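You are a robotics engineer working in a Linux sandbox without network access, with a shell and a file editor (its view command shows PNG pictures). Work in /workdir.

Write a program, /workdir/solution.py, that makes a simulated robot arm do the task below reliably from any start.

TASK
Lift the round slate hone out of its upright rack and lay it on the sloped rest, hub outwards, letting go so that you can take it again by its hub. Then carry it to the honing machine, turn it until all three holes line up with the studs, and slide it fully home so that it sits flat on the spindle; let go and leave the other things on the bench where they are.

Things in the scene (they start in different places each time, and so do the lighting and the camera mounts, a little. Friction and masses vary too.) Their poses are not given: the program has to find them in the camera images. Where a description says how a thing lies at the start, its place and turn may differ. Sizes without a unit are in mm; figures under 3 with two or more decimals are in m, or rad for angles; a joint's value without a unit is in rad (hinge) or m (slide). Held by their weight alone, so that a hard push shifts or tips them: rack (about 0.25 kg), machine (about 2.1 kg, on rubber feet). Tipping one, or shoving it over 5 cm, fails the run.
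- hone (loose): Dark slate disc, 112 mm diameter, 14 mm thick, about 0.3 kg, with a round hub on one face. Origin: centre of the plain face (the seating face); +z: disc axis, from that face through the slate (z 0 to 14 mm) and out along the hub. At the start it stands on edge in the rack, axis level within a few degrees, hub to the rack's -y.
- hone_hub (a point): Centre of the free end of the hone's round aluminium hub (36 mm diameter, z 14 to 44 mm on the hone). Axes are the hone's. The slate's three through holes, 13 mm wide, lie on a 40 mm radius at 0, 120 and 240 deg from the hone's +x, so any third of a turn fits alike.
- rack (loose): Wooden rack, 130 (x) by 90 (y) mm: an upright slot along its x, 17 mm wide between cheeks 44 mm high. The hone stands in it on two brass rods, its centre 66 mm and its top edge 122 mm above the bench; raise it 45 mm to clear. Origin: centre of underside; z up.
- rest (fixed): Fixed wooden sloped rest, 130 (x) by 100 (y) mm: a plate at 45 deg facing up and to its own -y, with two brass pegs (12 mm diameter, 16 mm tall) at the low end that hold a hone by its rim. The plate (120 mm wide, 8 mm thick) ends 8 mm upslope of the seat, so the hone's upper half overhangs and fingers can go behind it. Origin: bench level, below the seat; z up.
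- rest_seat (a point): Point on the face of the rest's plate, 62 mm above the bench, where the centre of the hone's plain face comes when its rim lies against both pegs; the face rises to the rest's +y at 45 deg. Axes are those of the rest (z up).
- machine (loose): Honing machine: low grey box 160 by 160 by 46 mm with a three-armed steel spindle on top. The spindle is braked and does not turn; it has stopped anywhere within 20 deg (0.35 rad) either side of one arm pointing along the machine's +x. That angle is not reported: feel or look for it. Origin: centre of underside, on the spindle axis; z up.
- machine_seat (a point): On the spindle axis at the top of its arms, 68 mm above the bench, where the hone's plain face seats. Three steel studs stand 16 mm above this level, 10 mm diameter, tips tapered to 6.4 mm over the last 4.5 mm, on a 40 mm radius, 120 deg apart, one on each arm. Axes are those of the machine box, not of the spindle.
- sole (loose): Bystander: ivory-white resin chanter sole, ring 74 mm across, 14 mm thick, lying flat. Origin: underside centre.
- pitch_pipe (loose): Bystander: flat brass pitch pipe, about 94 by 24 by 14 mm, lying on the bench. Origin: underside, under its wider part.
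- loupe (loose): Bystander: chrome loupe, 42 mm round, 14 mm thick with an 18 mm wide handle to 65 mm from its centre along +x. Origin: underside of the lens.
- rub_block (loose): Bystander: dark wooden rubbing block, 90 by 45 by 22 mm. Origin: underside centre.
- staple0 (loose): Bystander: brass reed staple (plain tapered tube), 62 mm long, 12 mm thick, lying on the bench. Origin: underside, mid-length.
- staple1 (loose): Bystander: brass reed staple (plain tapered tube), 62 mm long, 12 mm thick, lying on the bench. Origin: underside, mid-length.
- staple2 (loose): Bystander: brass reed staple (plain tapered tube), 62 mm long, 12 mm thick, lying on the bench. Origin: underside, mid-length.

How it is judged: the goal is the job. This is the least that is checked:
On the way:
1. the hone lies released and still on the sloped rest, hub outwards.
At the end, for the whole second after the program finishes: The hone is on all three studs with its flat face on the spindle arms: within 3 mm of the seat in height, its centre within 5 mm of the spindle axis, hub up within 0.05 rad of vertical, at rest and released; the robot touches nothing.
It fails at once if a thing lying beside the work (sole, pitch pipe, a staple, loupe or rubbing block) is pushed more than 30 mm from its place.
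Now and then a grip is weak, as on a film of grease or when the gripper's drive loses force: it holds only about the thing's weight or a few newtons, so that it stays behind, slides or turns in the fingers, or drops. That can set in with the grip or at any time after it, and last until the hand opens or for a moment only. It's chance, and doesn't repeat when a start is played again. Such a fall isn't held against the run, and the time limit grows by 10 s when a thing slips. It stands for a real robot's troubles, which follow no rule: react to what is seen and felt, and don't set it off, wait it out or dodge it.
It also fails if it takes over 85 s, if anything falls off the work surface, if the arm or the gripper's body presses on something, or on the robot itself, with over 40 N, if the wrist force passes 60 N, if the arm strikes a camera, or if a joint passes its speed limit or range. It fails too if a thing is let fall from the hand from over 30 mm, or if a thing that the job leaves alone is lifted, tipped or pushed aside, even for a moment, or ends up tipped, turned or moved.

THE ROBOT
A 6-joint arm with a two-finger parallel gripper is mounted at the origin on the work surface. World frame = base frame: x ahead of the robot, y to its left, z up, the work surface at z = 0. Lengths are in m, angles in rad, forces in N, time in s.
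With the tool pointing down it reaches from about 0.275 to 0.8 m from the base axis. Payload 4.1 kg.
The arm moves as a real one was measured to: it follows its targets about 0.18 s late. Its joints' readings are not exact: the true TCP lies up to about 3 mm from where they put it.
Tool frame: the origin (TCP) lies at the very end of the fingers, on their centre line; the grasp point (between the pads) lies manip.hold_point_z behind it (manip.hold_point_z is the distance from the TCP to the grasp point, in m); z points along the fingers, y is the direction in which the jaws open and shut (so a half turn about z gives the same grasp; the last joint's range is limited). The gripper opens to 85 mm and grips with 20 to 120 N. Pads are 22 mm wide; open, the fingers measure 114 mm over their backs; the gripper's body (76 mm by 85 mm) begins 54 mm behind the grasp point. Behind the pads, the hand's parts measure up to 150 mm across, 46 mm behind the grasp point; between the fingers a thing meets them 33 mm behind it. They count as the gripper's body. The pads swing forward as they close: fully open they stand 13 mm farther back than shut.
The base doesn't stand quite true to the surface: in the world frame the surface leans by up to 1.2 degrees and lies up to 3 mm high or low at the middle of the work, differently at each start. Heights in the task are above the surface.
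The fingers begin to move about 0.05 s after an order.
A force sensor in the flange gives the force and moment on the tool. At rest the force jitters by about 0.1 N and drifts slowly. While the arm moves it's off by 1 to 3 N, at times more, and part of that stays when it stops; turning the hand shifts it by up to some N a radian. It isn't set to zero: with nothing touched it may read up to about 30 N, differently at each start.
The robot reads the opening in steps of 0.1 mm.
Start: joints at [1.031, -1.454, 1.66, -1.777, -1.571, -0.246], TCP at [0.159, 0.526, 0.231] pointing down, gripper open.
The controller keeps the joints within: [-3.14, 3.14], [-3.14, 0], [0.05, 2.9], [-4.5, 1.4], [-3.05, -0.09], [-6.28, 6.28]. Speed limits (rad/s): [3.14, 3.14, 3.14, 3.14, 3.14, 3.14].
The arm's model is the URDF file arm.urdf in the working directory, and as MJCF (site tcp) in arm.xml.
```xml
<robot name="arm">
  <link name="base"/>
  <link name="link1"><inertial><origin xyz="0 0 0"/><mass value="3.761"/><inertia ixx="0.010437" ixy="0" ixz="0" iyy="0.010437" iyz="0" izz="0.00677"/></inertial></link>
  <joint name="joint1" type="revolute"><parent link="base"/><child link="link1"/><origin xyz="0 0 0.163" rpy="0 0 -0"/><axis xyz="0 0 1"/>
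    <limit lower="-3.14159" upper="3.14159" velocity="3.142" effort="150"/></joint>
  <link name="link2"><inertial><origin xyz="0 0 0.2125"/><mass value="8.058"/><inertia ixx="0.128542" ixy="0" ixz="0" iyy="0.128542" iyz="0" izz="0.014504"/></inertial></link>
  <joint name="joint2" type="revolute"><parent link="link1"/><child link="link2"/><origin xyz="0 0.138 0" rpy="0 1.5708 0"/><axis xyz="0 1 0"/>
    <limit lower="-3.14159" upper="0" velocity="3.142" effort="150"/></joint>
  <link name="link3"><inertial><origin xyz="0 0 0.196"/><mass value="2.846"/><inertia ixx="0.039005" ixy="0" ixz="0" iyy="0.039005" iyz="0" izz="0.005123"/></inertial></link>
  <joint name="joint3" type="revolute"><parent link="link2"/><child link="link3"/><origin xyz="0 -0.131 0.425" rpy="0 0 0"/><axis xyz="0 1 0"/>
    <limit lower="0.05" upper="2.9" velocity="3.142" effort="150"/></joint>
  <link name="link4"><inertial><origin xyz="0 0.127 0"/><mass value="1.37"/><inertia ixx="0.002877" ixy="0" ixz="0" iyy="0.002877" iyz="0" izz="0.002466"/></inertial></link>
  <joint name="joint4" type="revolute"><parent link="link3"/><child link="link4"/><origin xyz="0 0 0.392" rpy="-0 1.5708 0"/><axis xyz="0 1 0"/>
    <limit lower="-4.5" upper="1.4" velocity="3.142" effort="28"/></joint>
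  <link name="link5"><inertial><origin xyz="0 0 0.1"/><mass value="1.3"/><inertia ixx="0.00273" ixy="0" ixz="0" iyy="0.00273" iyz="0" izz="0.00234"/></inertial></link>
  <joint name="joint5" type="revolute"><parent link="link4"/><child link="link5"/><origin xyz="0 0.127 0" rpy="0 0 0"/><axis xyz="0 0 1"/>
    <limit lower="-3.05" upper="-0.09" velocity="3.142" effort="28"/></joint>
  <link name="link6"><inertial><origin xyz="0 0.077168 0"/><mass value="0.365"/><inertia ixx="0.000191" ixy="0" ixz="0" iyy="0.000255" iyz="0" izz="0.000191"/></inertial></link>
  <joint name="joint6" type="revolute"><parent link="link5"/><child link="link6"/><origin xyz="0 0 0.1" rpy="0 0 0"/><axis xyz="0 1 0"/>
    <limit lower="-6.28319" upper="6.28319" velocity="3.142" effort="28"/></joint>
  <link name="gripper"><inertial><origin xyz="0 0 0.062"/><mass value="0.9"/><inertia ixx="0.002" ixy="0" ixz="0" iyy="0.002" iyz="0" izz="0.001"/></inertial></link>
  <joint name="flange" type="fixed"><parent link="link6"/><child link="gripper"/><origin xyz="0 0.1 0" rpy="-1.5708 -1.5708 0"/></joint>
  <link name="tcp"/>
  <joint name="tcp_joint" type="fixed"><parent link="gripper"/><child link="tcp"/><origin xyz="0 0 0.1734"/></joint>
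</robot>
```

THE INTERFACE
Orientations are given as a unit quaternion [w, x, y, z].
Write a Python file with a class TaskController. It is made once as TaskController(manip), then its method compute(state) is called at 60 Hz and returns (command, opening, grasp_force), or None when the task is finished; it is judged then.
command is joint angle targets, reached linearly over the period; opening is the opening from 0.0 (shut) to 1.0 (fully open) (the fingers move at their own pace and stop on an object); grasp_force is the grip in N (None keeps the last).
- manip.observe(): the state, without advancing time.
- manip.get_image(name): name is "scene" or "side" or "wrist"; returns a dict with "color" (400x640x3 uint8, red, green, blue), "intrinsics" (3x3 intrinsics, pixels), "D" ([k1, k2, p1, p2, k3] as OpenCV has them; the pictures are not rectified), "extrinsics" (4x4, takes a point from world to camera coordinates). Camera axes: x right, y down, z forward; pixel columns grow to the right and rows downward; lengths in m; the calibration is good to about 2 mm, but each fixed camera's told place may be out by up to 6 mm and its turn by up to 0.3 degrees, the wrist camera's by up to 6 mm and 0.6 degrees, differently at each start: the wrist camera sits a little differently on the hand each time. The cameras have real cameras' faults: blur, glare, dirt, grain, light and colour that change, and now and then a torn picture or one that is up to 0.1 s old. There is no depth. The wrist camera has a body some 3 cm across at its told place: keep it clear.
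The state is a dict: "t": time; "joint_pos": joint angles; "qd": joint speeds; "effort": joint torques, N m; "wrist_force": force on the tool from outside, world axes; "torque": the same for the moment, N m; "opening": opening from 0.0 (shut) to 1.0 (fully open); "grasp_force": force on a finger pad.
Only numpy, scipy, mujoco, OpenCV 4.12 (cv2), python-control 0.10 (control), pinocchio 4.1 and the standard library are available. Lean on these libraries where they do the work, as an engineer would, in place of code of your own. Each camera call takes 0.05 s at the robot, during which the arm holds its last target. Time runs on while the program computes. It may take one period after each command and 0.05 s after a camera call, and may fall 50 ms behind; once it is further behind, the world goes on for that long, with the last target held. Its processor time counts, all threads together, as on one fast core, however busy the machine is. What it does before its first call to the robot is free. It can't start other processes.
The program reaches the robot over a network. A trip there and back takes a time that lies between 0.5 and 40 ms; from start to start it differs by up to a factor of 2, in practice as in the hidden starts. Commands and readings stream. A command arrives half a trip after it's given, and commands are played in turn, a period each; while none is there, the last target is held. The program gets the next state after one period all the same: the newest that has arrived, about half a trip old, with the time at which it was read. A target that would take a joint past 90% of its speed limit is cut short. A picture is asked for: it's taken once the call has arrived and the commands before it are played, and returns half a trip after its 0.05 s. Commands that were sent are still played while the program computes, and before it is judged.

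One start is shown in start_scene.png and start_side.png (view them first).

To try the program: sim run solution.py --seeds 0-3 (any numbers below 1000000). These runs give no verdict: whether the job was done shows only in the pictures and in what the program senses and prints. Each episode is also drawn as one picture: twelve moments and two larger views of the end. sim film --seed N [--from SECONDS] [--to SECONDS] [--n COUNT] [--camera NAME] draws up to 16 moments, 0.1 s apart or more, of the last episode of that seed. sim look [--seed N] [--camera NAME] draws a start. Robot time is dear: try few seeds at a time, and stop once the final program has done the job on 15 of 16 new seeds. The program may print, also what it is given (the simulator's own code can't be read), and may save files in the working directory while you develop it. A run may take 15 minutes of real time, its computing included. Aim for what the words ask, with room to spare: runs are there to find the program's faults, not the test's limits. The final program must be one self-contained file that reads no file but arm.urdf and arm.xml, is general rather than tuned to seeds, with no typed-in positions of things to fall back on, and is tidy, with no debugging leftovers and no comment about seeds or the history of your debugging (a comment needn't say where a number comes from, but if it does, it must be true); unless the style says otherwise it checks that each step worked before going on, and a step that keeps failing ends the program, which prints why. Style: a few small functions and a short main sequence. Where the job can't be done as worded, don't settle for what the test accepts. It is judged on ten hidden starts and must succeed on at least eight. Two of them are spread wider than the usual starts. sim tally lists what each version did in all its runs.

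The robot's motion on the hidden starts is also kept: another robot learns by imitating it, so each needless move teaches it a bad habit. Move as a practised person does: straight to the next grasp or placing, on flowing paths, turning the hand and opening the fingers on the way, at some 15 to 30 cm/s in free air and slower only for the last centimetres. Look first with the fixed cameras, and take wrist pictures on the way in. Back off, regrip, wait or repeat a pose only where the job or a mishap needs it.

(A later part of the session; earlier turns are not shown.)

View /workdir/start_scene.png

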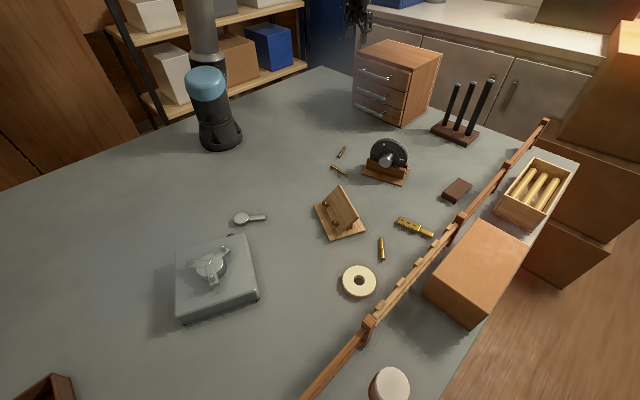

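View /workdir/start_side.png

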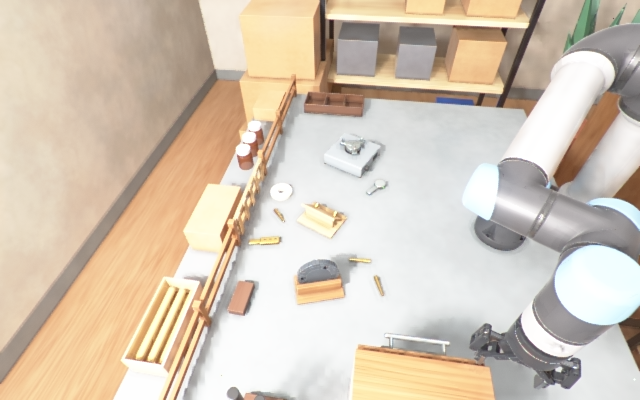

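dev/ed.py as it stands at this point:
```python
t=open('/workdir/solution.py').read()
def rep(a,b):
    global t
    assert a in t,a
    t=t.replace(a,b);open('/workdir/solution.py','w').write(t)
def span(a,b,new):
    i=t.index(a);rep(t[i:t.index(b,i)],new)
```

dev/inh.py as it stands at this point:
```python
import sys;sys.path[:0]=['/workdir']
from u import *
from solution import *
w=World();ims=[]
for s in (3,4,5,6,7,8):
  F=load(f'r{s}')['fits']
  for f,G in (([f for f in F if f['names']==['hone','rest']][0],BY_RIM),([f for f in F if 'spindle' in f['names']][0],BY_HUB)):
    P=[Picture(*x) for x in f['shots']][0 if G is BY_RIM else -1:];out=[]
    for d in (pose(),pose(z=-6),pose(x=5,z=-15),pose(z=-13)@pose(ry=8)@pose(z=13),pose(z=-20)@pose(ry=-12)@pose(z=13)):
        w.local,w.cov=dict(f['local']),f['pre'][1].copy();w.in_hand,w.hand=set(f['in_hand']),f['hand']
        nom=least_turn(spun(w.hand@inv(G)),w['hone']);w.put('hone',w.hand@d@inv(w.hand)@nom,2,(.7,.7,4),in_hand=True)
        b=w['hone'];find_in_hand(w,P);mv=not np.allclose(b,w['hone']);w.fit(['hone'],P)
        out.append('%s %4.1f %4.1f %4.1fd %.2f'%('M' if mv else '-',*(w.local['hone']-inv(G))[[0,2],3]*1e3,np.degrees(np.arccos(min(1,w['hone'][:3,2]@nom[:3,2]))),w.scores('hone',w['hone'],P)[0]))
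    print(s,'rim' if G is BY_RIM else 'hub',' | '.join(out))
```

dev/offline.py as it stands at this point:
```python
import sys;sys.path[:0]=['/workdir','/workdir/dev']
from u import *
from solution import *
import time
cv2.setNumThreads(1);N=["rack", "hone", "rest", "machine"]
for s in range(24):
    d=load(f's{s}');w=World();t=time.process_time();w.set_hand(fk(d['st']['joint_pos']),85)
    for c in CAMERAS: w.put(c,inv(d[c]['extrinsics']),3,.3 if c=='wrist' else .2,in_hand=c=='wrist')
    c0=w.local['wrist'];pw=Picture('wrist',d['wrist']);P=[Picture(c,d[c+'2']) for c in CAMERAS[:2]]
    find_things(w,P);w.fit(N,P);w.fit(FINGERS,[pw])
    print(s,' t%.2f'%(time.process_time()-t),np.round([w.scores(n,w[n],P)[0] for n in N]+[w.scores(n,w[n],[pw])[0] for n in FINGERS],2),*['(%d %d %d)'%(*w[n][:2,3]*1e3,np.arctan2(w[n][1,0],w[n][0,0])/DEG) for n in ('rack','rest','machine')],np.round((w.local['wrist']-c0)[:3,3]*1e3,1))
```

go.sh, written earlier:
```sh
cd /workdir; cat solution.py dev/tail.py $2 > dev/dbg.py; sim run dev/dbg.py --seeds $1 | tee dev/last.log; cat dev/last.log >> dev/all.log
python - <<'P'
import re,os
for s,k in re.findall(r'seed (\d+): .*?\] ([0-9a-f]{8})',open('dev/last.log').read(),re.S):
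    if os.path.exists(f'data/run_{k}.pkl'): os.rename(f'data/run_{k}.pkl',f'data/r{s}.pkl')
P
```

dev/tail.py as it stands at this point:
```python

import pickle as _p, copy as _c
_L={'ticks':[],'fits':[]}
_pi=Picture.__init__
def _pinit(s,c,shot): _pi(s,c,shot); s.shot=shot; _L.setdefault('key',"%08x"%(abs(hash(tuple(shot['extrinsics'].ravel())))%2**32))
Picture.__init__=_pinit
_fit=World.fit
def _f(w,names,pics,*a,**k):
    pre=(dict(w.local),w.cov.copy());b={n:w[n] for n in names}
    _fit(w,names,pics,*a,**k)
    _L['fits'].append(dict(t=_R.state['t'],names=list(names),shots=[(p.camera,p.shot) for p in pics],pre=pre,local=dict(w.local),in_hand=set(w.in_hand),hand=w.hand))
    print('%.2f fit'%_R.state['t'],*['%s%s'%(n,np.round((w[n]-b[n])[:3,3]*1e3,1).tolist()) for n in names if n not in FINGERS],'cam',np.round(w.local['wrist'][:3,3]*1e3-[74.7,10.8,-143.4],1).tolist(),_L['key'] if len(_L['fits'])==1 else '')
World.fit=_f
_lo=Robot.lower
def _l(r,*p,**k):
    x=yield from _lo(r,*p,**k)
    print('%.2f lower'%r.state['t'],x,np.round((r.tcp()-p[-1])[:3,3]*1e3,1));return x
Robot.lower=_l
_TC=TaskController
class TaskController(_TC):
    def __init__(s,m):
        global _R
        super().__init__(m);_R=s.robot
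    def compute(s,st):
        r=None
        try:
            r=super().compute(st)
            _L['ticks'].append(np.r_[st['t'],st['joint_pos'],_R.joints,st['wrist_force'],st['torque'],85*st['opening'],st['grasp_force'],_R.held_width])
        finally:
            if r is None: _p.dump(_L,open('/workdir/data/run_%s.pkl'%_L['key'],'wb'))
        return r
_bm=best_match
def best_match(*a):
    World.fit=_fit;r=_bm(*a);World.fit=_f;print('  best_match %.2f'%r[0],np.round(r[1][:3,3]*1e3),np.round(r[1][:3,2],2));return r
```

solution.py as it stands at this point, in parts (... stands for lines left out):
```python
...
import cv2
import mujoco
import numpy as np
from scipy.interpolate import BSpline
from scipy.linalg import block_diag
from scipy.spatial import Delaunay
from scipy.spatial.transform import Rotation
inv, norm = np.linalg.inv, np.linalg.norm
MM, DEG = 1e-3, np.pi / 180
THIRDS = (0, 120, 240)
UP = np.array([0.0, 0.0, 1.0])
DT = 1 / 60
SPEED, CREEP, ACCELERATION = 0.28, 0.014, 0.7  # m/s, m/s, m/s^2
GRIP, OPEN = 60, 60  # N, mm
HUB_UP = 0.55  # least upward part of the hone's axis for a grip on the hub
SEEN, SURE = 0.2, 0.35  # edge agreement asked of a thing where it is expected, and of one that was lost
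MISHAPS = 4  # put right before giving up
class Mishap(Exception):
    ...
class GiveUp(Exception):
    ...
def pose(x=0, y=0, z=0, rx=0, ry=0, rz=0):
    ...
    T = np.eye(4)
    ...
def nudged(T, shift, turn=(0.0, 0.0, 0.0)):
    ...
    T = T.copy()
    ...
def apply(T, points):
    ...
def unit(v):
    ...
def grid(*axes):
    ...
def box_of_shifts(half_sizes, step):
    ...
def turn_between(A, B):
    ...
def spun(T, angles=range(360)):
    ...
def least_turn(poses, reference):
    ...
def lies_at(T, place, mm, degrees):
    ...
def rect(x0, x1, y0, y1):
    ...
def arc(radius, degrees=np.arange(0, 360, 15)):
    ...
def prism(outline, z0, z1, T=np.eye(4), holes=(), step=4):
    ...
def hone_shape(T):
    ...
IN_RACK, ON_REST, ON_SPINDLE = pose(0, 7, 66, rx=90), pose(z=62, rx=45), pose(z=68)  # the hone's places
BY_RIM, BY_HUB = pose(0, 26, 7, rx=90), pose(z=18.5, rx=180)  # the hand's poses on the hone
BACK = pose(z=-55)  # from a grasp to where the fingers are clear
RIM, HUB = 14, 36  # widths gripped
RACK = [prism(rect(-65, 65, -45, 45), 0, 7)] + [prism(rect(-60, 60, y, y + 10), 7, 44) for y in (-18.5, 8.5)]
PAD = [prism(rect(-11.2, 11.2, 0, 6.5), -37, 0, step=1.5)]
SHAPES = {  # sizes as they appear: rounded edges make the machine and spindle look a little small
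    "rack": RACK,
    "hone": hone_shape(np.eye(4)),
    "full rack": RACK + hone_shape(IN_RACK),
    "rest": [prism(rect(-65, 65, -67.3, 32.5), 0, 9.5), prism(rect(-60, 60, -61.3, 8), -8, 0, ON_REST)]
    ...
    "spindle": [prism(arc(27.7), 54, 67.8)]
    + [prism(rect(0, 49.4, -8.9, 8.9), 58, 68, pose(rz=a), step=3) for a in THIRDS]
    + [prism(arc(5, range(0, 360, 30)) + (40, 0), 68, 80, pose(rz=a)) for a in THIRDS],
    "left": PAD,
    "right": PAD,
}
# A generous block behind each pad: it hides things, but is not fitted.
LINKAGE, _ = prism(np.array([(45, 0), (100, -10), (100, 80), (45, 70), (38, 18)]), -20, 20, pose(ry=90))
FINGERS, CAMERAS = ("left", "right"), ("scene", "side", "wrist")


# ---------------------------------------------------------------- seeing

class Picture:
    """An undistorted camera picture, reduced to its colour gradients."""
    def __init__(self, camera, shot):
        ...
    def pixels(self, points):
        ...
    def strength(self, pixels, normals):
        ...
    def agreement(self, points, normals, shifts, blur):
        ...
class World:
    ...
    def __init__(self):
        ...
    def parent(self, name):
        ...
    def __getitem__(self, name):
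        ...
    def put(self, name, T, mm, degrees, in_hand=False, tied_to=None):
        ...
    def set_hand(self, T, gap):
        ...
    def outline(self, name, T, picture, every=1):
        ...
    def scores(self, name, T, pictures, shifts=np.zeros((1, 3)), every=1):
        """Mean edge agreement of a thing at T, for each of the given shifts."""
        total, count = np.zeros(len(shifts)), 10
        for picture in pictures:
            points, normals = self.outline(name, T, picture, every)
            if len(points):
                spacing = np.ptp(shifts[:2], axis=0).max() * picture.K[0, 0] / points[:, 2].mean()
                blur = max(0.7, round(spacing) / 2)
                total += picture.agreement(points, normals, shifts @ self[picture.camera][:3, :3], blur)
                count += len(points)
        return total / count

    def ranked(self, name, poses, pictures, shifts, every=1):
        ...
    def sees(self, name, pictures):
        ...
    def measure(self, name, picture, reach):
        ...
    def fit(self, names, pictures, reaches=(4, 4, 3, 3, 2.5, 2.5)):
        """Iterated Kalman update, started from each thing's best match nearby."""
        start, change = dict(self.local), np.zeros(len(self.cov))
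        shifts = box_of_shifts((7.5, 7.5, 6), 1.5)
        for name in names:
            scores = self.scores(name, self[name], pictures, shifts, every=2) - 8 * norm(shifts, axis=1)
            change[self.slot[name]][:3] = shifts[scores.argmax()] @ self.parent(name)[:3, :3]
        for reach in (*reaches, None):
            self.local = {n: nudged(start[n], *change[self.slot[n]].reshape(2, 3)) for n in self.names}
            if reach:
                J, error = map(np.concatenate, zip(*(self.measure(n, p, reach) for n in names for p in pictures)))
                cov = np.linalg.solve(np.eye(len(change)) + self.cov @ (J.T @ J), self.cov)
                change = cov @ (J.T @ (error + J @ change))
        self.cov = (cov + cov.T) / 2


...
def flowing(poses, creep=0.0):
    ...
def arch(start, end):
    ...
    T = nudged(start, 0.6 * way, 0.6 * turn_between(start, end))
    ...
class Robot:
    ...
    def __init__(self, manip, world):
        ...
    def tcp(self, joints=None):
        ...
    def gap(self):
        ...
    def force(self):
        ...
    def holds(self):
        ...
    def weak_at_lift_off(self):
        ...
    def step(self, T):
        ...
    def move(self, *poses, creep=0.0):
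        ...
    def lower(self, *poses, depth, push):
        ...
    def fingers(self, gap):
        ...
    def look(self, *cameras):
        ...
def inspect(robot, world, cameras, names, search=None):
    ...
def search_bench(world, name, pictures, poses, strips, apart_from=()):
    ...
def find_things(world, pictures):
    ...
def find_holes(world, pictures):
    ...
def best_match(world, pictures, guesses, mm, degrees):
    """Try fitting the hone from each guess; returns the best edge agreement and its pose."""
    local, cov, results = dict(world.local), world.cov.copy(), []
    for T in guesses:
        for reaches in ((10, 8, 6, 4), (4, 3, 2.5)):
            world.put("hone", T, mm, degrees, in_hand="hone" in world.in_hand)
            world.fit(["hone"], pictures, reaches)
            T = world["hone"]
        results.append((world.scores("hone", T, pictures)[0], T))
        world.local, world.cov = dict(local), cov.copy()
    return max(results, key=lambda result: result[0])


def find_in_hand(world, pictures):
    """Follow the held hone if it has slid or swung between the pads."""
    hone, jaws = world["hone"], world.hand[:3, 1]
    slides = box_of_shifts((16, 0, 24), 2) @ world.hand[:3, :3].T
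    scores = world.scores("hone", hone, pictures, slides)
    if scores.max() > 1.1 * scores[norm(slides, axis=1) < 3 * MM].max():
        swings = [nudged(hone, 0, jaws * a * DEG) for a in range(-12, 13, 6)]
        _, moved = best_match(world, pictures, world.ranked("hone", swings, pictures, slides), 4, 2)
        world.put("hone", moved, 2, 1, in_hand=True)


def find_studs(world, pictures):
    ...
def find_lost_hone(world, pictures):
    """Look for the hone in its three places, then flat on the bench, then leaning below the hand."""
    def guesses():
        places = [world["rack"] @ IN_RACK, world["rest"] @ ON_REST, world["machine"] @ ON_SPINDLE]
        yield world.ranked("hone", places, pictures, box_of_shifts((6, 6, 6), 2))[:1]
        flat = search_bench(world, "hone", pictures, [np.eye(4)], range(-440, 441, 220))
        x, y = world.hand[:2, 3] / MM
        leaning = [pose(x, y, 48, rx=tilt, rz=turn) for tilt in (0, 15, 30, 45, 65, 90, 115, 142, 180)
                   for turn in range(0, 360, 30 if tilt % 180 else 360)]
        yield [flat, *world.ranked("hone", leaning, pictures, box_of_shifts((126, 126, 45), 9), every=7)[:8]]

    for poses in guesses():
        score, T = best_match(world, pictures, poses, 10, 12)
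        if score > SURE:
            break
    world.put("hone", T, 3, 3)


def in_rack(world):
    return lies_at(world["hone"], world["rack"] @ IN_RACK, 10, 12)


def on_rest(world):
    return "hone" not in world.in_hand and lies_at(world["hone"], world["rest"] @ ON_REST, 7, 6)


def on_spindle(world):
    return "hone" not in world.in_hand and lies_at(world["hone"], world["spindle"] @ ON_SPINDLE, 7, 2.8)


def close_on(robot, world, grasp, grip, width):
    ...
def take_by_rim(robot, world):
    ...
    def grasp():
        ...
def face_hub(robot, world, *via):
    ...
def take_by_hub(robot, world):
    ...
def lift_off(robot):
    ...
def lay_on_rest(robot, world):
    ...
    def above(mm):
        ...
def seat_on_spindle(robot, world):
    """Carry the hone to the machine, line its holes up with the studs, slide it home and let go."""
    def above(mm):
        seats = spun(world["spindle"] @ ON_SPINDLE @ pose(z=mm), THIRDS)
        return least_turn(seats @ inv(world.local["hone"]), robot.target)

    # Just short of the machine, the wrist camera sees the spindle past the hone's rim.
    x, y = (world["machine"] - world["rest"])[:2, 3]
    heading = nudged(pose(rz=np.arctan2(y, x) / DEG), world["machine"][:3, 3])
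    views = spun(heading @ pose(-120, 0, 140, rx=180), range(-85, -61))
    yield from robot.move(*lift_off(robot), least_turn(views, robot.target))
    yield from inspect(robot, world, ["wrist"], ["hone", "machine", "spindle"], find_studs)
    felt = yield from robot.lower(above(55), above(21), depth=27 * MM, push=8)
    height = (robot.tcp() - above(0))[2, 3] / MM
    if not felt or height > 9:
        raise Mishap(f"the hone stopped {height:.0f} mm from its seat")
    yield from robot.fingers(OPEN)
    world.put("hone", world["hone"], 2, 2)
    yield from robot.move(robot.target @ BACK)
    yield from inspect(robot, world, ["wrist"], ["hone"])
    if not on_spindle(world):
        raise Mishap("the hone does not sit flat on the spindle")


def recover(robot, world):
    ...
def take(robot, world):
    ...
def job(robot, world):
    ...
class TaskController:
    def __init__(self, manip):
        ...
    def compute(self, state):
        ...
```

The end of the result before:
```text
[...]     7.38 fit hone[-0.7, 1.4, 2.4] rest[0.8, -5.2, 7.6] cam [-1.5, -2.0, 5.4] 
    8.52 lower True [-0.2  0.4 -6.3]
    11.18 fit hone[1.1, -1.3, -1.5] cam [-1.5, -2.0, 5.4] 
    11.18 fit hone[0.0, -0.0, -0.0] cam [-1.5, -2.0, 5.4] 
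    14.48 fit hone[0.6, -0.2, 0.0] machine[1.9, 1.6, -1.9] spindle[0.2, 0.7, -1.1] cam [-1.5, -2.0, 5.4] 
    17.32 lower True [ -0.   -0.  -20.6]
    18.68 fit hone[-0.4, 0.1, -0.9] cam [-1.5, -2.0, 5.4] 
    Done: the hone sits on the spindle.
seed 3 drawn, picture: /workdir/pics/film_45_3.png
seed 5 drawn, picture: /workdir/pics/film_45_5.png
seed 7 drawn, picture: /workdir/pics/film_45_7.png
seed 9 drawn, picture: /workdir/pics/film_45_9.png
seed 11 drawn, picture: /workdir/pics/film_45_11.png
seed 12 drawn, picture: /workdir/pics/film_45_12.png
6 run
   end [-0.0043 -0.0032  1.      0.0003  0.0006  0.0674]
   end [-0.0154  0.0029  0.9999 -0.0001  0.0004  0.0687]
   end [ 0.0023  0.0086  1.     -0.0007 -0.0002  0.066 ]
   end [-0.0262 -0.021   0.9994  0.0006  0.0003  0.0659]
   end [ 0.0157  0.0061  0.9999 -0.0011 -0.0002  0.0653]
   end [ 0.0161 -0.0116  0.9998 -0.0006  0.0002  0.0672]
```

```bash
cd /workdir/dev; python - <<'E'
from ed import *
rep('box_of_shifts((7.5, 7.5, 6), 1.5)','box_of_shifts((12, 12, 10), 1.7)')
rep('- 8 * norm(shifts','- 6 * norm(shifts')
span('    scores = world.scores("hone", hone, pictures, slides)','        world.put("hone", moved','''    swings = [nudged(hone, 0, jaws * a * DEG) for a in (0, -6, 6, -12, 12)]
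    scores = np.array([world.scores("hone", T, pictures, slides) for T in swings[:3]])
    if scores.max() > 1.1 * scores[0, norm(slides, axis=1) < 3 * MM].max():
        _, moved = best_match(world, pictures, world.ranked("hone", swings, pictures, slides), 4, 2)
''')
rep('ON_SPINDLE, 7, 2.8','ON_SPINDLE, 7, 4')
rep('world.put("hone", world["hone"], 2, 2)','world.put("hone", world["hone"], 2, 1.5)')
E
export OMP_NUM_THREADS=1 OPENBLAS_NUM_THREADS=1; python inh.py | sort -k2,2 -s; python offline.py
cat > drop.py <<'E'
_st=Robot.step;_n=[0]
def _step(r,T):
    k=int(_L['key'],16) if 'key' in _L else 0
    if not _n[0] and r.held_width==(RIM,RIM,HUB)[k%3] and norm((r.tcp()-r.gripped_at)[:3,3])>.06+.03*(k//3%5):
        _n[0]=1;print('INJECT',r.state['t'],r.held_width);r.gap_order=r.held_width+3
    if 0<_n[0]<20:
        _n[0]+=1
        if _n[0]==20:r.gap_order=0
    yield from _st(r,T)
Robot.step=_step
E
cd ..; sh dev/go.sh 13-17 dev/drop.py | grep -v ' fit '
```

```text
3 hub -  0.3  0.2  0.4d 0.67 | M  0.4  0.2  0.5d 0.67 | M  0.4  0.1  0.6d 0.67 | M  0.4  0.2  0.5d 0.67 | M  0.4  0.2  0.5d 0.67
4 hub -  0.4  0.1  0.6d 0.67 | M  0.4  0.1  0.7d 0.66 | M  0.4  0.1  0.7d 0.67 | M  0.4  0.1  0.7d 0.66 | M  0.4  0.1  0.7d 0.67
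5 hub -  0.8  0.0  0.5d 0.57 | M -0.2 -0.3  3.4d 0.60 | M -0.2 -0.3  3.4d 0.60 | M -0.1 -0.4  3.3d 0.60 | M -0.2 -0.4  3.4d 0.60
6 hub -  0.3  0.5  0.4d 0.59 | M  0.3  0.4  0.8d 0.60 | M  0.3  0.4  0.8d 0.60 | M  0.3  0.4  0.7d 0.60 | M  0.3  0.4  0.7d 0.60
7 hub -  0.3  0.1  0.4d 0.65 | M  0.3  0.1  0.6d 0.66 | M  0.3  0.1  0.6d 0.66 | M  0.3  0.1  0.6d 0.66 | M  0.3  0.1  0.6d 0.66
8 hub - -0.1 -0.1  0.3d 0.66 | M -0.2  0.4  1.1d 0.66 | M -0.2  0.4  1.1d 0.66 | M -0.2  0.3  1.0d 0.66 | M -0.2  0.3  1.0d 0.66
3 rim -  1.5 -1.4  0.2d 0.60 | M  1.8 -2.0  0.1d 0.60 | M  1.8 -2.0  0.1d 0.60 | M  1.7 -1.8  0.2d 0.60 | M  1.8 -1.9  0.1d 0.60
4 rim -  0.8  0.1  0.3d 0.63 | M  0.9 -0.0  0.4d 0.63 | M  0.9 -0.0  0.4d 0.63 | M  0.9  0.0  0.4d 0.63 | M  0.7  0.2  0.3d 0.65
5 rim - -0.1  1.0  0.2d 0.53 | M -0.2  1.5  0.2d 0.55 | M -0.2  1.5  0.3d 0.55 | M -0.2  1.6  0.3d 0.53 | M -0.2  1.8  0.3d 0.56
6 rim -  0.0  0.0  0.4d 0.54 | M -0.3  0.1  0.5d 0.55 | M -0.3  0.1  0.5d 0.55 | M -0.1  0.0  0.5d 0.54 | M -0.1  0.5  0.5d 0.58
7 rim -  1.0  0.4  0.1d 0.65 | M  1.1  0.8  1.5d 0.66 | M  1.0  0.7  0.8d 0.66 | M  1.0  0.7  1.5d 0.66 | M  1.0  0.7  1.5d 0.66
8 rim -  0.6  0.4  0.2d 0.61 | M  0.7  0.6  1.8d 0.61 | M  0.6 -0.0  0.7d 0.61 | M  0.8 -0.1  1.5d 0.61 | M  0.8  0.2  1.9d 0.62
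0  t0.70 [0.52 0.36 0.55 0.42 0.43 0.6 ] (509 171 -25) (559 -1 -11) (568 -390 -22) [ 3.6 -4.4  5.3]
1  t0.70 [0.68 0.56 0.66 0.6  0.53 0.53] (467 388 10) (436 64 27) (643 -270 -3) [2.3 2.  4.3]
2  t0.69 [0.66 0.52 0.61 0.6  0.52 0.51] (603 233 2) (520 58 -6) (584 -206 9) [ 4.5 -2.   2. ]
3  t0.62 [0.63 0.5  0.61 0.53 0.56 0.61] (533 177 -19) (615 47 9) (481 -166 31) [ 0.  -1.5  3.6]
4  t0.62 [0.57 0.41 0.62 0.5  0.52 0.54] (580 354 -19) (542 18 20) (525 -300 -8) [-0.4 -0.9 -1.8]
5  t0.61 [0.55 0.43 0.5  0.38 0.45 0.38] (532 410 -2) (495 -18 -9) (616 -201 23) [-3.3 -2.7  0. ]
6  t0.62 [0.57 0.46 0.59 0.36 0.49 0.59] (586 255 -8) (534 34 -7) (424 -347 18) [ 0.3 -3.7  5.5]
7  t0.63 [0.61 0.39 0.62 0.51 0.35 0.64] (521 271 -27) (632 -14 13) (562 -260 3) [ 0.7 -0.5  3.4]
8  t0.66 [0.63 0.43 0.64 0.5  0.36 0.64] (545 363 1) (508 -79 -27) (571 -404 -5) [ 2.  -0.2  3.3]
9  t0.62 [0.63 0.54 0.63 0.5  0.53 0.46] (608 331 0) (419 81 -1) (574 -359 19) [ 0.4 -3.6  3.1]
10  t0.65 [0.62 0.48 0.64 0.42 0.49 0.65] (565 311 -2) (420 126 23) (563 -316 30) [ 4.1  1.6 -1.4]
11  t0.63 [0.56 0.32 0.6  0.52 0.56 0.52] (398 350 2) (496 -94 3) (535 -345 19) [ 4.8 -2.2 -0.4]
12  t0.64 [0.63 0.53 0.6  0.61 0.53 0.44] (453 422 21) (571 26 8) (528 -229 -2) [-1.6 -1.1  5.4]
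13  t0.77 [0.6  0.46 0.65 0.57 0.53 0.48] (573 343 -21) (545 22 27) (540 -303 -6) [ 0.5 -4.2  4.4]
14  t0.90 [0.54 0.39 0.54 0.4  0.49 0.44] (456 199 -8) (613 62 -24) (647 -191 1) [ 2.7 -3.1  2.5]
15  t0.87 [0.68 0.55 0.67 0.57 0.48 0.56] (569 267 -3) (494 101 30) (511 -278 26) [-0.7  3.8  5.7]
16  t0.88 [0.67 0.56 0.58 0.51 0.54 0.5 ] (612 342 5) (429 -35 -18) (501 -312 33) [ 3.1 -0.3  4.7]
17  t0.93 [0.57 0.48 0.59 0.49 0.41 0.62] (651 208 -7) (569 -135 -20) (428 -309 -31) [-2.9 -0.8  4.6]
18  t0.94 [0.58 0.46 0.66 0.56 0.53 0.42] (496 261 -27) (636 94 36) (655 -217 -33) [ 3.4 -2.4  5.4]
19  t0.86 [0.6  0.37 0.61 0.46 0.46 0.56] (535 315 -29) (426 77 -15) (452 -381 7) [1.6 1.5 1.4]
20  t0.74 [0.65 0.48 0.64 0.49 0.57 0.57] (463 225 2) (568 -27 -16) (446 -211 21) [ 0.3 -1.5  3.6]
21  t0.67 [0.52 0.4  0.57 0.36 0.54 0.59] (610 185 -20) (664 45 13) (562 -200 13) [-1.4 -1.2  2.5]
22  t0.66 [0.67 0.53 0.62 0.51 0.53 0.58] (524 333 32) (500 11 -26) (537 -268 19) [ 2.5 -2.4 -0.1]
23  t0.67 [0.64 0.53 0.6  0.47 0.52 0.65] (670 242 -7) (476 35 -8) (458 -311 -8) [ 1.4 -2.4  5.9]
seed 13: stopped at 20.14 s: the force at the wrist passed 60 N (20.14 s, 4.87 s of it while the program computed)
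  peaks (forces smoothed over 0.04 s; joint_speed as a share of its limit): {'wrist_N': 67.78, 'joint_speed': 0.32}
  printed:
    INJECT 6.275 14
    Mishap at 6.7 s: the hone slipped out of the fingers.
      best_match 0.21 [548.  14.  57.] [ 0.32 -0.66  0.68]
      best_match 0.49 [551. 108.  29.] [0. 0. 1.]
    Mishap at 13.8 s: the fingers closed to 1 mm, not 36 mm.
      best_match 0.18 [558.  20.  59.] [ 0.34 -0.63  0.7 ]
      best_match 0.53 [ 513. -279.   -2.] [-0.29  0.34  0.89]
    Mishap at 20.1 s: the hand met something on its way.
seed 14: ran (29.55 s, 2.42 s of it while the program computed)
  peaks (forces smoothed over 0.04 s; joint_speed as a share of its limit): {'wrist_N': 14.63, 'joint_speed': 0.51}
  printed:
    INJECT 5.675 14
    Mishap at 6.1 s: the hone slipped out of the fingers.
      best_match 0.20 [618.  69.  52.] [-0.26 -0.7   0.67]
      best_match 0.34 [485.  82.  42.] [ 0.56  0.25 -0.79]
    17.88 lower True [ 0.4  0.1 -4.9]
    26.84 lower True [  0.1  -0.1 -21.6]
    Done: the hone sits on the spindle.
seed 15: stopped at 13.46 s: the arm or the gripper's body pressed on something with over 40 N (gripper body on hone_c58) (13.46 s, 2.2 s of it while the program computed)
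  peaks (forces smoothed over 0.04 s; joint_speed as a share of its limit): {'wrist_N': 40.54, 'joint_speed': 0.49}
  printed:
    INJECT 5.9083 14
    Mishap at 6.4 s: the hone slipped out of the fingers.
      best_match 0.26 [ 501. -272.   47.] [ 0.03 -0.12  0.99]
      best_match 0.46 [493.  91.   8.] [-0.32  0.56 -0.77]
seed 16: ran (30.06 s, 3.07 s of it while the program computed)
  peaks (forces smoothed over 0.04 s; joint_speed as a share of its limit): {'wrist_N': 16.08, 'joint_speed': 0.47}
  printed:
    INJECT 6.0 14
    Mishap at 6.5 s: the hone slipped out of the fingers.
      best_match 0.26 [437. -42.  64.] [-0.19 -0.71  0.68]
      best_match 0.49 [541.  58.  42.] [-0.48  0.37 -0.79]
    18.48 lower True [ 0.4  0.1 -6.5]
    27.40 lower True [ -0.   -0.2 -21.2]
    Done: the hone sits on the spindle.
seed 17: ran (16.37 s, 2.83 s of it while the program computed)
  peaks (forces smoothed over 0.04 s; joint_speed as a share of its limit): {'wrist_N': 4.53, 'joint_speed': 0.2}
  printed:
    Mishap at 5.4 s: the grip went weak.
    5.87 lower False [0.1 0.  0.3]
      best_match 0.57 [651. 212.  70.] [-0.13 -0.99 -0.03]
    INJECT 10.7083 14
    Mishap at 11.2 s: the hone slipped out of the fingers.
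      best_match 0.20 [ 569. -146.   54.] [-0.24 -0.67  0.7 ]
      best_match 0.48 [593. -55.  41.] [-0.03 -0.01 -1.  ]
    Giving up: the hone has fallen on its hub, where the fingers cannot take it.
seed 13 drawn, picture: /workdir/pics/film_50_13.png
seed 14 drawn, picture: /workdir/pics/film_50_14.png
seed 15 drawn, picture: /workdir/pics/film_50_15.png
seed 16 drawn, picture: /workdir/pics/film_50_16.png
seed 17 drawn, picture: /workdir/pics/film_50_17.png
5 run
```

View /workdir/pics/film_50_13.png

View /workdir/pics/film_50_15.png

View /workdir/pics/film_50_14.png

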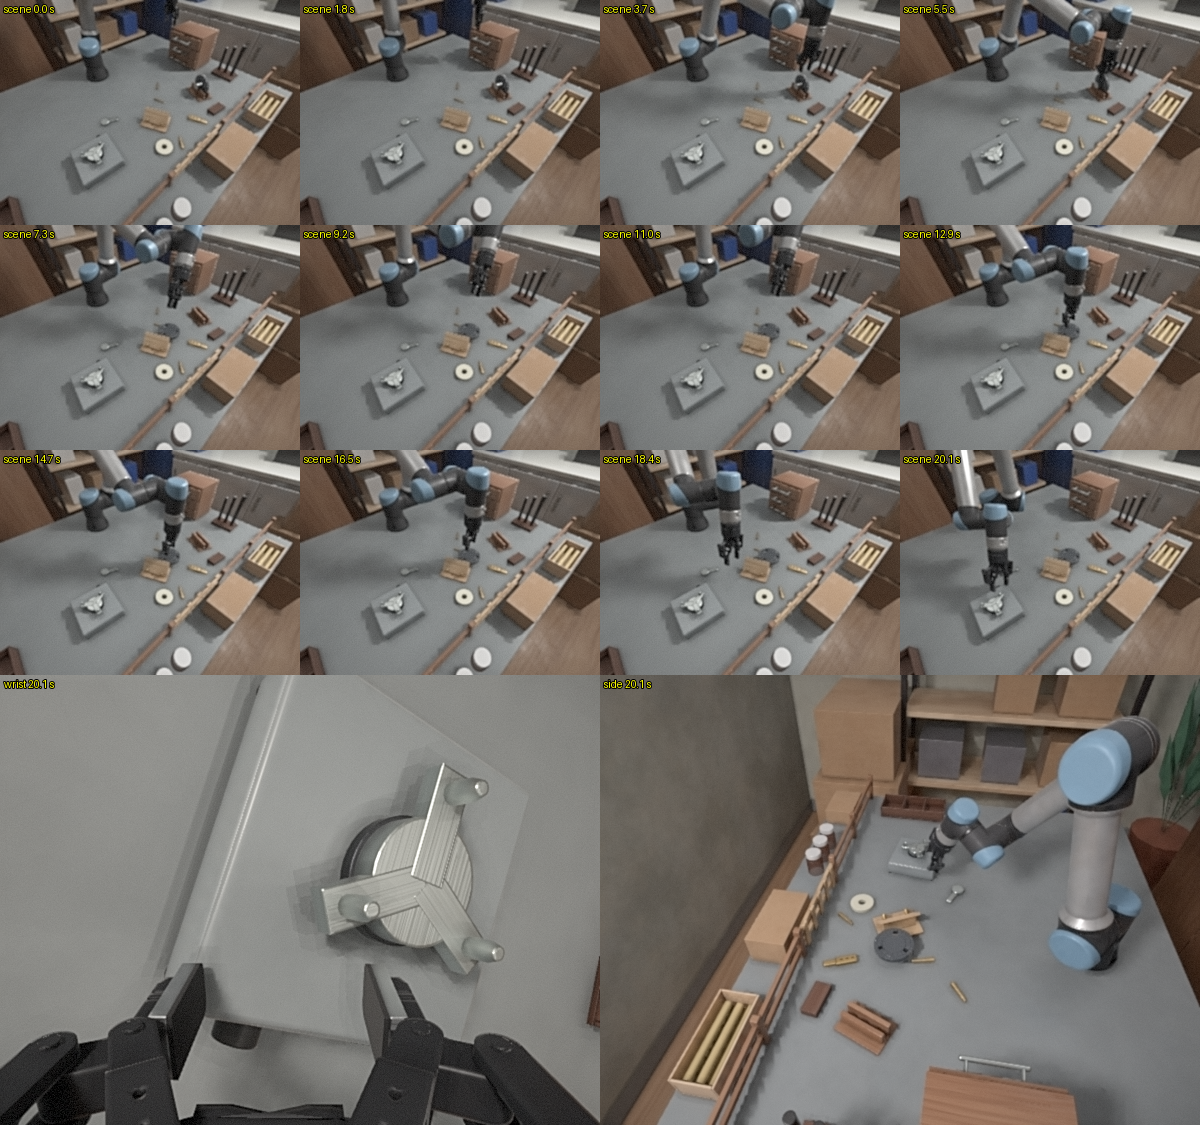

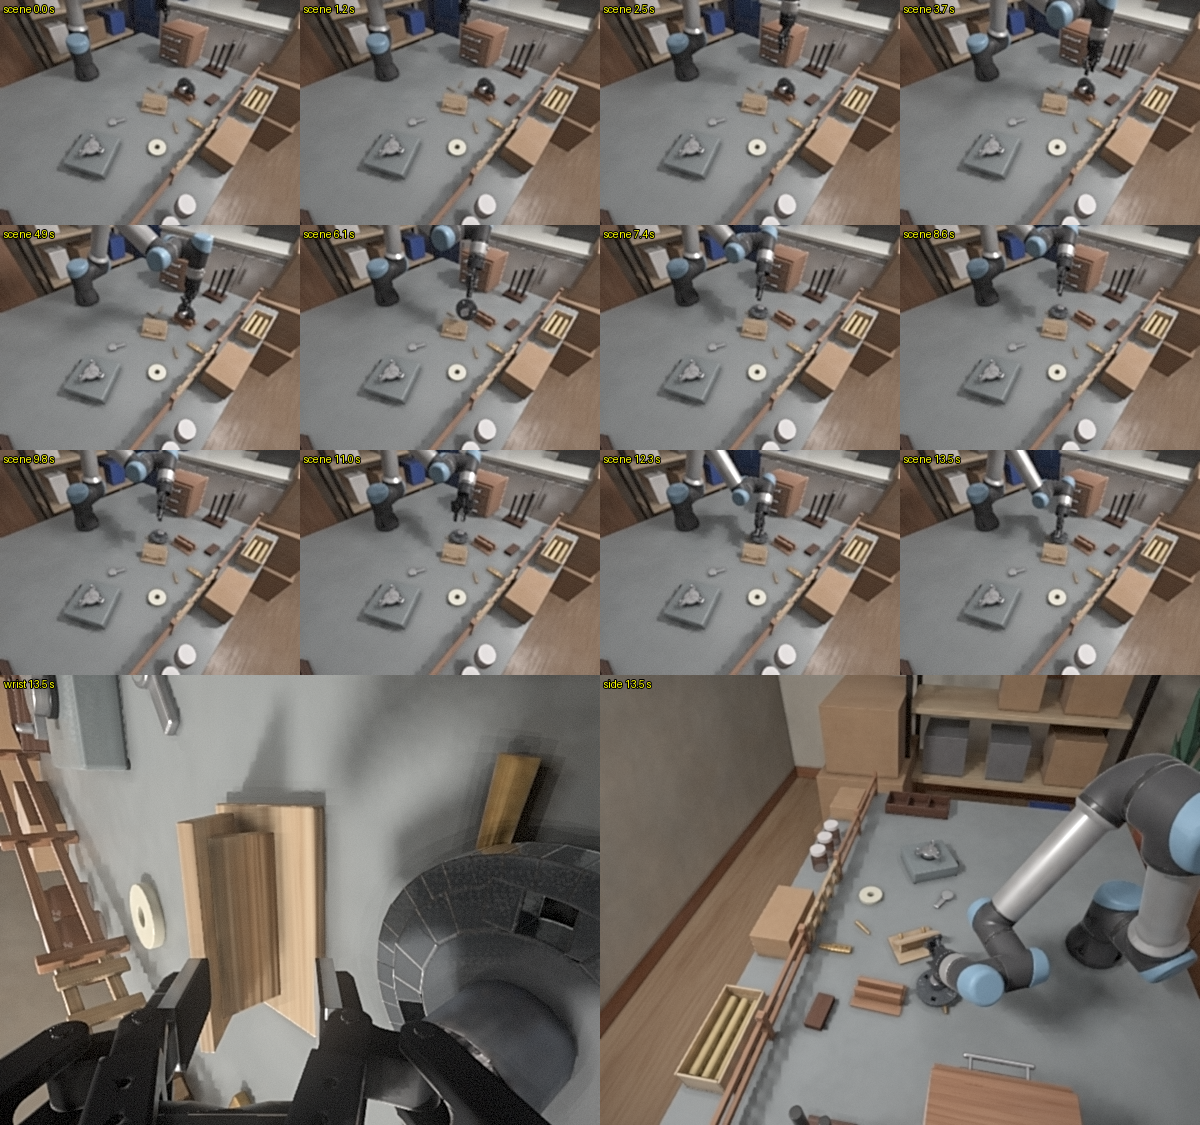

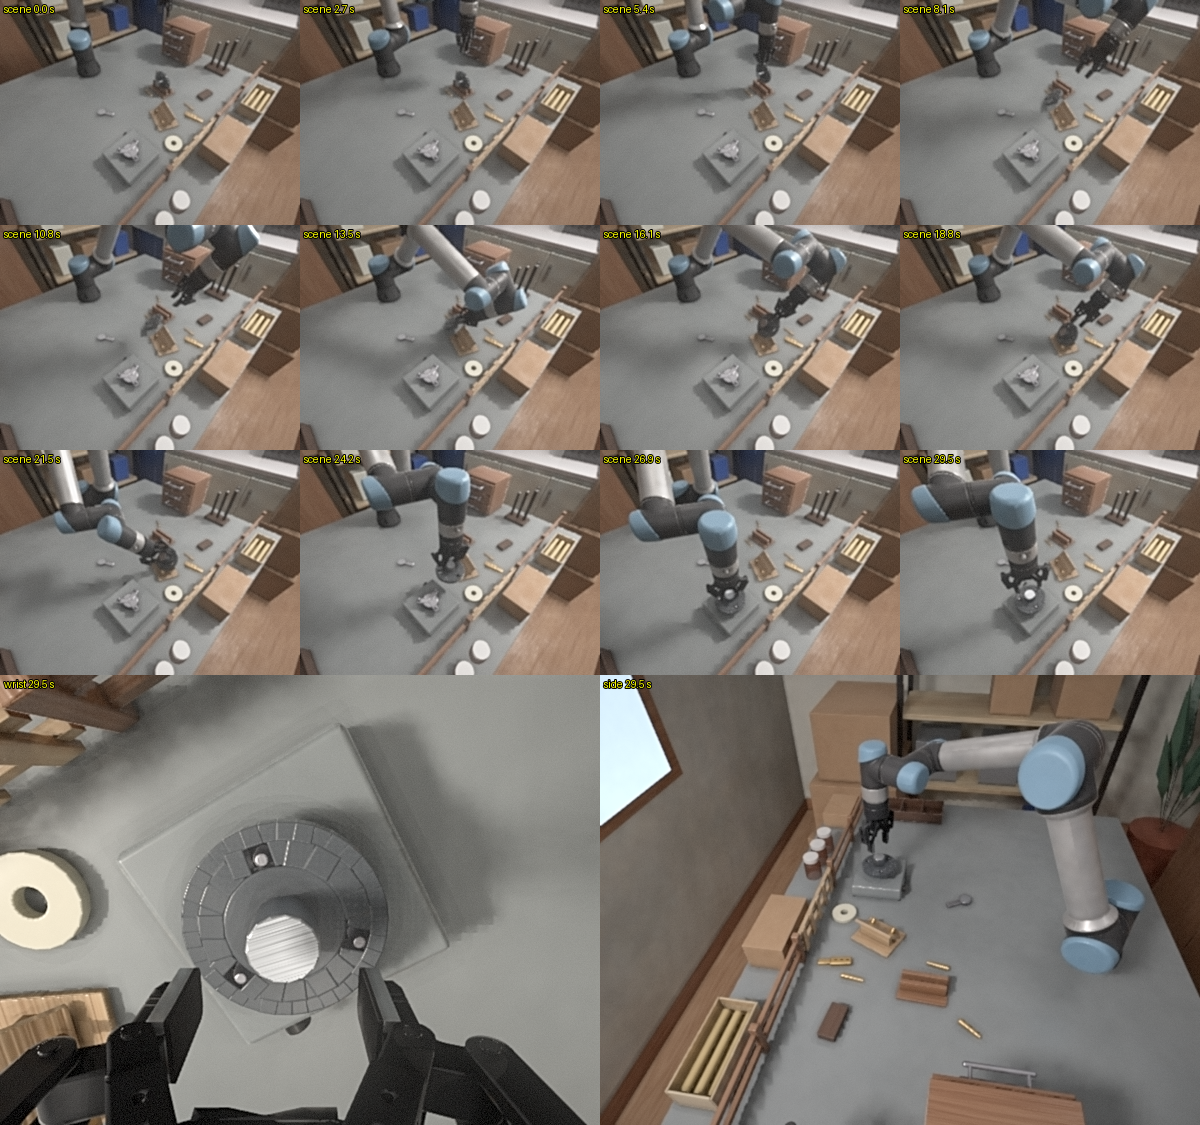

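```bash
cd /workdir/dev; python - <<'E'
from ed import *
rep('[(45, 0), (100, -10)','[(45, -3), (100, -10)')
rep('''                count += len(points)
''','''            count += max(len(points), LEAST_POINTS.get(name, 0) / every)
''')
rep('FINGERS, CAMERAS =','LEAST_POINTS = {"hone": 180}  # a pose that hides most of the outline must not score well\nFINGERS, CAMERAS =')
rep('''        results.append((world.scores("hone", T, pictures)[0], T))
''','''        sunk = apply(T, world.edges["hone"][:, 0])[:, 2].min() < -0.012
        results.append((0 if sunk else world.scores("hone", T, pictures)[0], T))
''')
span('    def guesses():','\n\ndef in_rack','''    places = [world["rack"] @ IN_RACK, world["rest"] @ ON_REST, world["machine"] @ ON_SPINDLE]
    score, T = best_match(world, pictures, places, 10, 12)
    if score < SURE:
        flat = search_bench(world, "hone", pictures, [np.eye(4)], range(-440, 441, 220))
        x, y = world["hone"][:2, 3] / MM
        leaning = [pose(x, y, 45, rx=tilt, rz=turn) for tilt in (0, 15, 30, 45, 65, 90, 115, 142, 180)
                   for turn in range(0, 360, 30 if tilt % 180 else 360)]
        leaning = world.ranked("hone", leaning, pictures, box_of_shifts((135, 135, 45), 9), every=7)
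        _, T = best_match(world, pictures, [T, flat, *leaning[:10]], 10, 12)
        turns = [U for side in (T, T @ pose(z=14, rx=180)) for U in spun(side, range(0, 120, 5))]
        turns = world.ranked("hone", turns, pictures, box_of_shifts((4, 4, 4), 2))
        score, T = best_match(world, pictures, turns[:2], 4, 4)
    if score < SURE:
        raise Mishap("the hone is not to be found")
    world.put("hone", T, 3, 3)
''')
rep('then leaning below the hand.','then leaning near where it was lost.')
E
export OMP_NUM_THREADS=1 OPENBLAS_NUM_THREADS=1; python inh.py | sort -k2,2 -s; python offline.py | head -8
sed -i 's/if r is None: _p.dump/if r is None or _L.pop("flush",0): _p.dump/; s/World.fit=_fit;r=_bm/_L["flush"]=1;World.fit=_fit;r=_bm/' tail.py
sed 's/(RIM,RIM,HUB)\[k%3\]/HUB/' drop.py > drop2.py
cd ..; sh dev/go.sh 13,15 dev/drop.py | grep -v ' fit ';  sh dev/go.sh 18-20 dev/drop2.py | grep -v ' fit '
```

```text
3 hub -  0.3  0.2  0.4d 0.67 | M  0.4  0.3  0.5d 0.67 | M  0.4  0.2  0.5d 0.67 | M  0.4  0.2  0.5d 0.67 | M  0.4  0.3  0.5d 0.67
4 hub -  0.4  0.1  0.5d 0.67 | M  0.4  0.1  0.7d 0.67 | M  0.4  0.0  0.8d 0.67 | M  0.4 -0.0  0.8d 0.66 | M  0.4  0.0  0.7d 0.67
5 hub -  0.8 -0.0  0.5d 0.56 | M -0.1 -0.4  3.2d 0.60 | M -0.1 -0.4  3.3d 0.60 | M -0.1 -0.5  3.2d 0.60 | M -0.1 -0.5  3.3d 0.60
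6 hub -  0.3  0.5  0.4d 0.60 | M  0.3  0.5  0.5d 0.60 | M  0.3  0.4  0.6d 0.61 | M  0.3  0.4  0.5d 0.61 | M  0.3  0.5  0.5d 0.60
7 hub -  0.3  0.1  0.4d 0.66 | M  0.3  0.1  0.5d 0.66 | M  0.3  0.1  0.6d 0.66 | M  0.3  0.3  0.3d 0.66 | M  0.3  0.1  0.5d 0.66
8 hub - -0.1 -0.1  0.3d 0.66 | M -0.2  0.3  1.0d 0.66 | M -0.2  0.3  1.0d 0.66 | M -0.2  0.2  0.8d 0.66 | M -0.2  0.3  1.0d 0.66
3 rim -  1.5 -1.2  0.3d 0.57 | M  1.6 -1.5  0.3d 0.57 | M  1.6 -1.5  0.3d 0.57 | M  1.7 -1.6  0.3d 0.57 | M  1.6 -1.6  0.3d 0.57
4 rim -  0.8  0.1  0.3d 0.60 | M  0.9 -0.0  0.4d 0.60 | M  0.9 -0.0  0.4d 0.60 | M  0.9  0.0  0.4d 0.60 | M  0.7  0.2  0.3d 0.61
5 rim - -0.2  1.1  0.1d 0.50 | M -0.2  1.5  0.2d 0.51 | M -0.2  1.5  0.2d 0.51 | M -0.2  1.7  0.2d 0.50 | M -0.3  1.8  0.2d 0.53
6 rim -  0.0  0.2  0.3d 0.51 | M -0.2  0.4  0.4d 0.53 | M -0.2  0.4  0.4d 0.53 | M -0.1  0.5  0.4d 0.52 | M -0.1  0.6  0.5d 0.55
7 rim -  1.0  0.4  0.2d 0.61 | M  1.1  0.4  1.4d 0.62 | M  1.1  0.5  1.4d 0.62 | M  1.1  0.4  1.4d 0.62 | M  1.1  0.4  1.4d 0.62
8 rim -  0.5  0.5  0.1d 0.57 | M  0.0  0.8  0.1d 0.59 | M  0.8  0.5  2.1d 0.56 | M  0.6  0.2  0.2d 0.57 | M  0.8 -0.3  1.8d 0.58
0  t0.61 [0.52 0.36 0.55 0.42 0.44 0.6 ] (509 171 -25) (559 -1 -11) (568 -390 -22) [ 3.5 -4.6  4.8]
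1  t0.66 [0.68 0.56 0.66 0.6  0.62 0.53] (467 388 10) (436 64 27) (643 -270 -3) [2.3 2.2 4. ]
2  t0.64 [0.66 0.52 0.61 0.6  0.56 0.53] (603 233 2) (520 58 -6) (584 -206 9) [ 4.3 -1.8  0.6]
3  t0.63 [0.63 0.5  0.61 0.53 0.63 0.61] (533 177 -19) (615 47 9) (481 -166 31) [ 0.  -1.4  3.6]
4  t0.62 [0.57 0.41 0.62 0.5  0.58 0.54] (580 354 -19) (542 18 20) (525 -300 -8) [-0.5 -1.  -2.4]
5  t0.61 [0.55 0.43 0.5  0.38 0.53 0.41] (532 410 -2) (495 -18 -9) (616 -201 23) [-4.3 -2.  -0.1]
6  t0.61 [0.57 0.46 0.59 0.36 0.5  0.6 ] (586 255 -8) (534 34 -7) (424 -347 18) [ 0.3 -3.5  5.8]
7  t0.73 [0.61 0.39 0.62 0.51 0.38 0.65] (521 271 -27) (632 -14 13) (562 -260 3) [ 0.6 -0.4  2.9]
seed 13: ran (12.46 s, 3.4 s of it while the program computed)
  peaks (forces smoothed over 0.04 s; joint_speed as a share of its limit): {'wrist_N': 4.44, 'joint_speed': 0.29}
  printed:
    INJECT 5.975 14
    Mishap at 6.4 s: the hone slipped out of the fingers.
      best_match 0.16 [550.  19.  58.] [ 0.34 -0.63  0.7 ]
      best_match 0.50 [550. 105.  29.] [0.01 0.01 1.  ]
      best_match 0.57 [550. 105.  43.] [-0.    0.01 -1.  ]
    Giving up: the hone has fallen on its hub, where the fingers cannot take it.
seed 15: ran (30.55 s, 3.27 s of it while the program computed)
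  peaks (forces smoothed over 0.04 s; joint_speed as a share of its limit): {'wrist_N': 14.64, 'joint_speed': 0.45}
  printed:
    INJECT 6.2 14
    Mishap at 6.7 s: the hone slipped out of the fingers.
      best_match 0.25 [ 501. -273.   47.] [ 0.01 -0.1   0.99]
      best_match 0.49 [411. 218.  44.] [ 0.6   0.02 -0.8 ]
      best_match 0.52 [411. 219.  44.] [ 0.61  0.02 -0.79]
    18.59 lower True [ 0.1 -0.  -7.1]
    27.84 lower True [  0.  -0. -20.]
    Done: the hone sits on the spindle.
seed 13 drawn, picture: /workdir/pics/film_52_13.png
seed 15 drawn, picture: /workdir/pics/film_52_15.png
2 run
seed 18: ran (27.82 s, 2.51 s of it while the program computed)
  peaks (forces smoothed over 0.04 s; joint_speed as a share of its limit): {'wrist_N': 19.36, 'joint_speed': 0.46}
  printed:
    8.77 lower True [-0.3  0.3 -6.1]
    INJECT 14.075 36
    Mishap at 14.5 s: the hone slipped out of the fingers.
      best_match 0.19 [635.  82.  69.] [ 0.44 -0.62  0.65]
      best_match 0.46 [626. -59.  12.] [-0.09  0.16  0.98]
      best_match 0.47 [626. -59.  12.] [-0.09  0.16  0.98]
    25.15 lower True [  0.1  -0.  -20.7]
    Done: the hone sits on the spindle.
seed 19: ran (29.04 s, 3.35 s of it while the program computed)
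  peaks (forces smoothed over 0.04 s; joint_speed as a share of its limit): {'wrist_N': 17.41, 'joint_speed': 0.47}
  printed:
    8.86 lower True [-0.1  0.2 -5.6]
    INJECT 13.8667 36
    Mishap at 14.3 s: the hone slipped out of the fingers.
      best_match 0.20 [422.  70.  60.] [-0.2  -0.73  0.66]
      best_match 0.54 [ 424. -102.    4.] [0.01 0.16 0.99]
      best_match 0.57 [ 424. -101.    4.] [0.01 0.15 0.99]
    26.33 lower True [  0.1  -0.1 -19.1]
    Done: the hone sits on the spindle.
seed 20: stopped at 15.80 s: the force at the wrist passed 60 N (15.8 s, 0.87 s of it while the program computed)
  peaks (forces smoothed over 0.04 s; joint_speed as a share of its limit): {'wrist_N': 61.97, 'joint_speed': 0.48}
  printed:
    8.45 lower True [-0.2  0.3 -4.7]
    INJECT 15.35 36
    15.73 lower True [ 2.1  2.  17.2]
    Mishap at 15.7 s: the hone stopped 38 mm from its seat.
seed 18 drawn, picture: /workdir/pics/film_55_18.png
seed 19 drawn, picture: /workdir/pics/film_55_19.png
seed 20 drawn, picture: /workdir/pics/film_55_20.png
3 run
```

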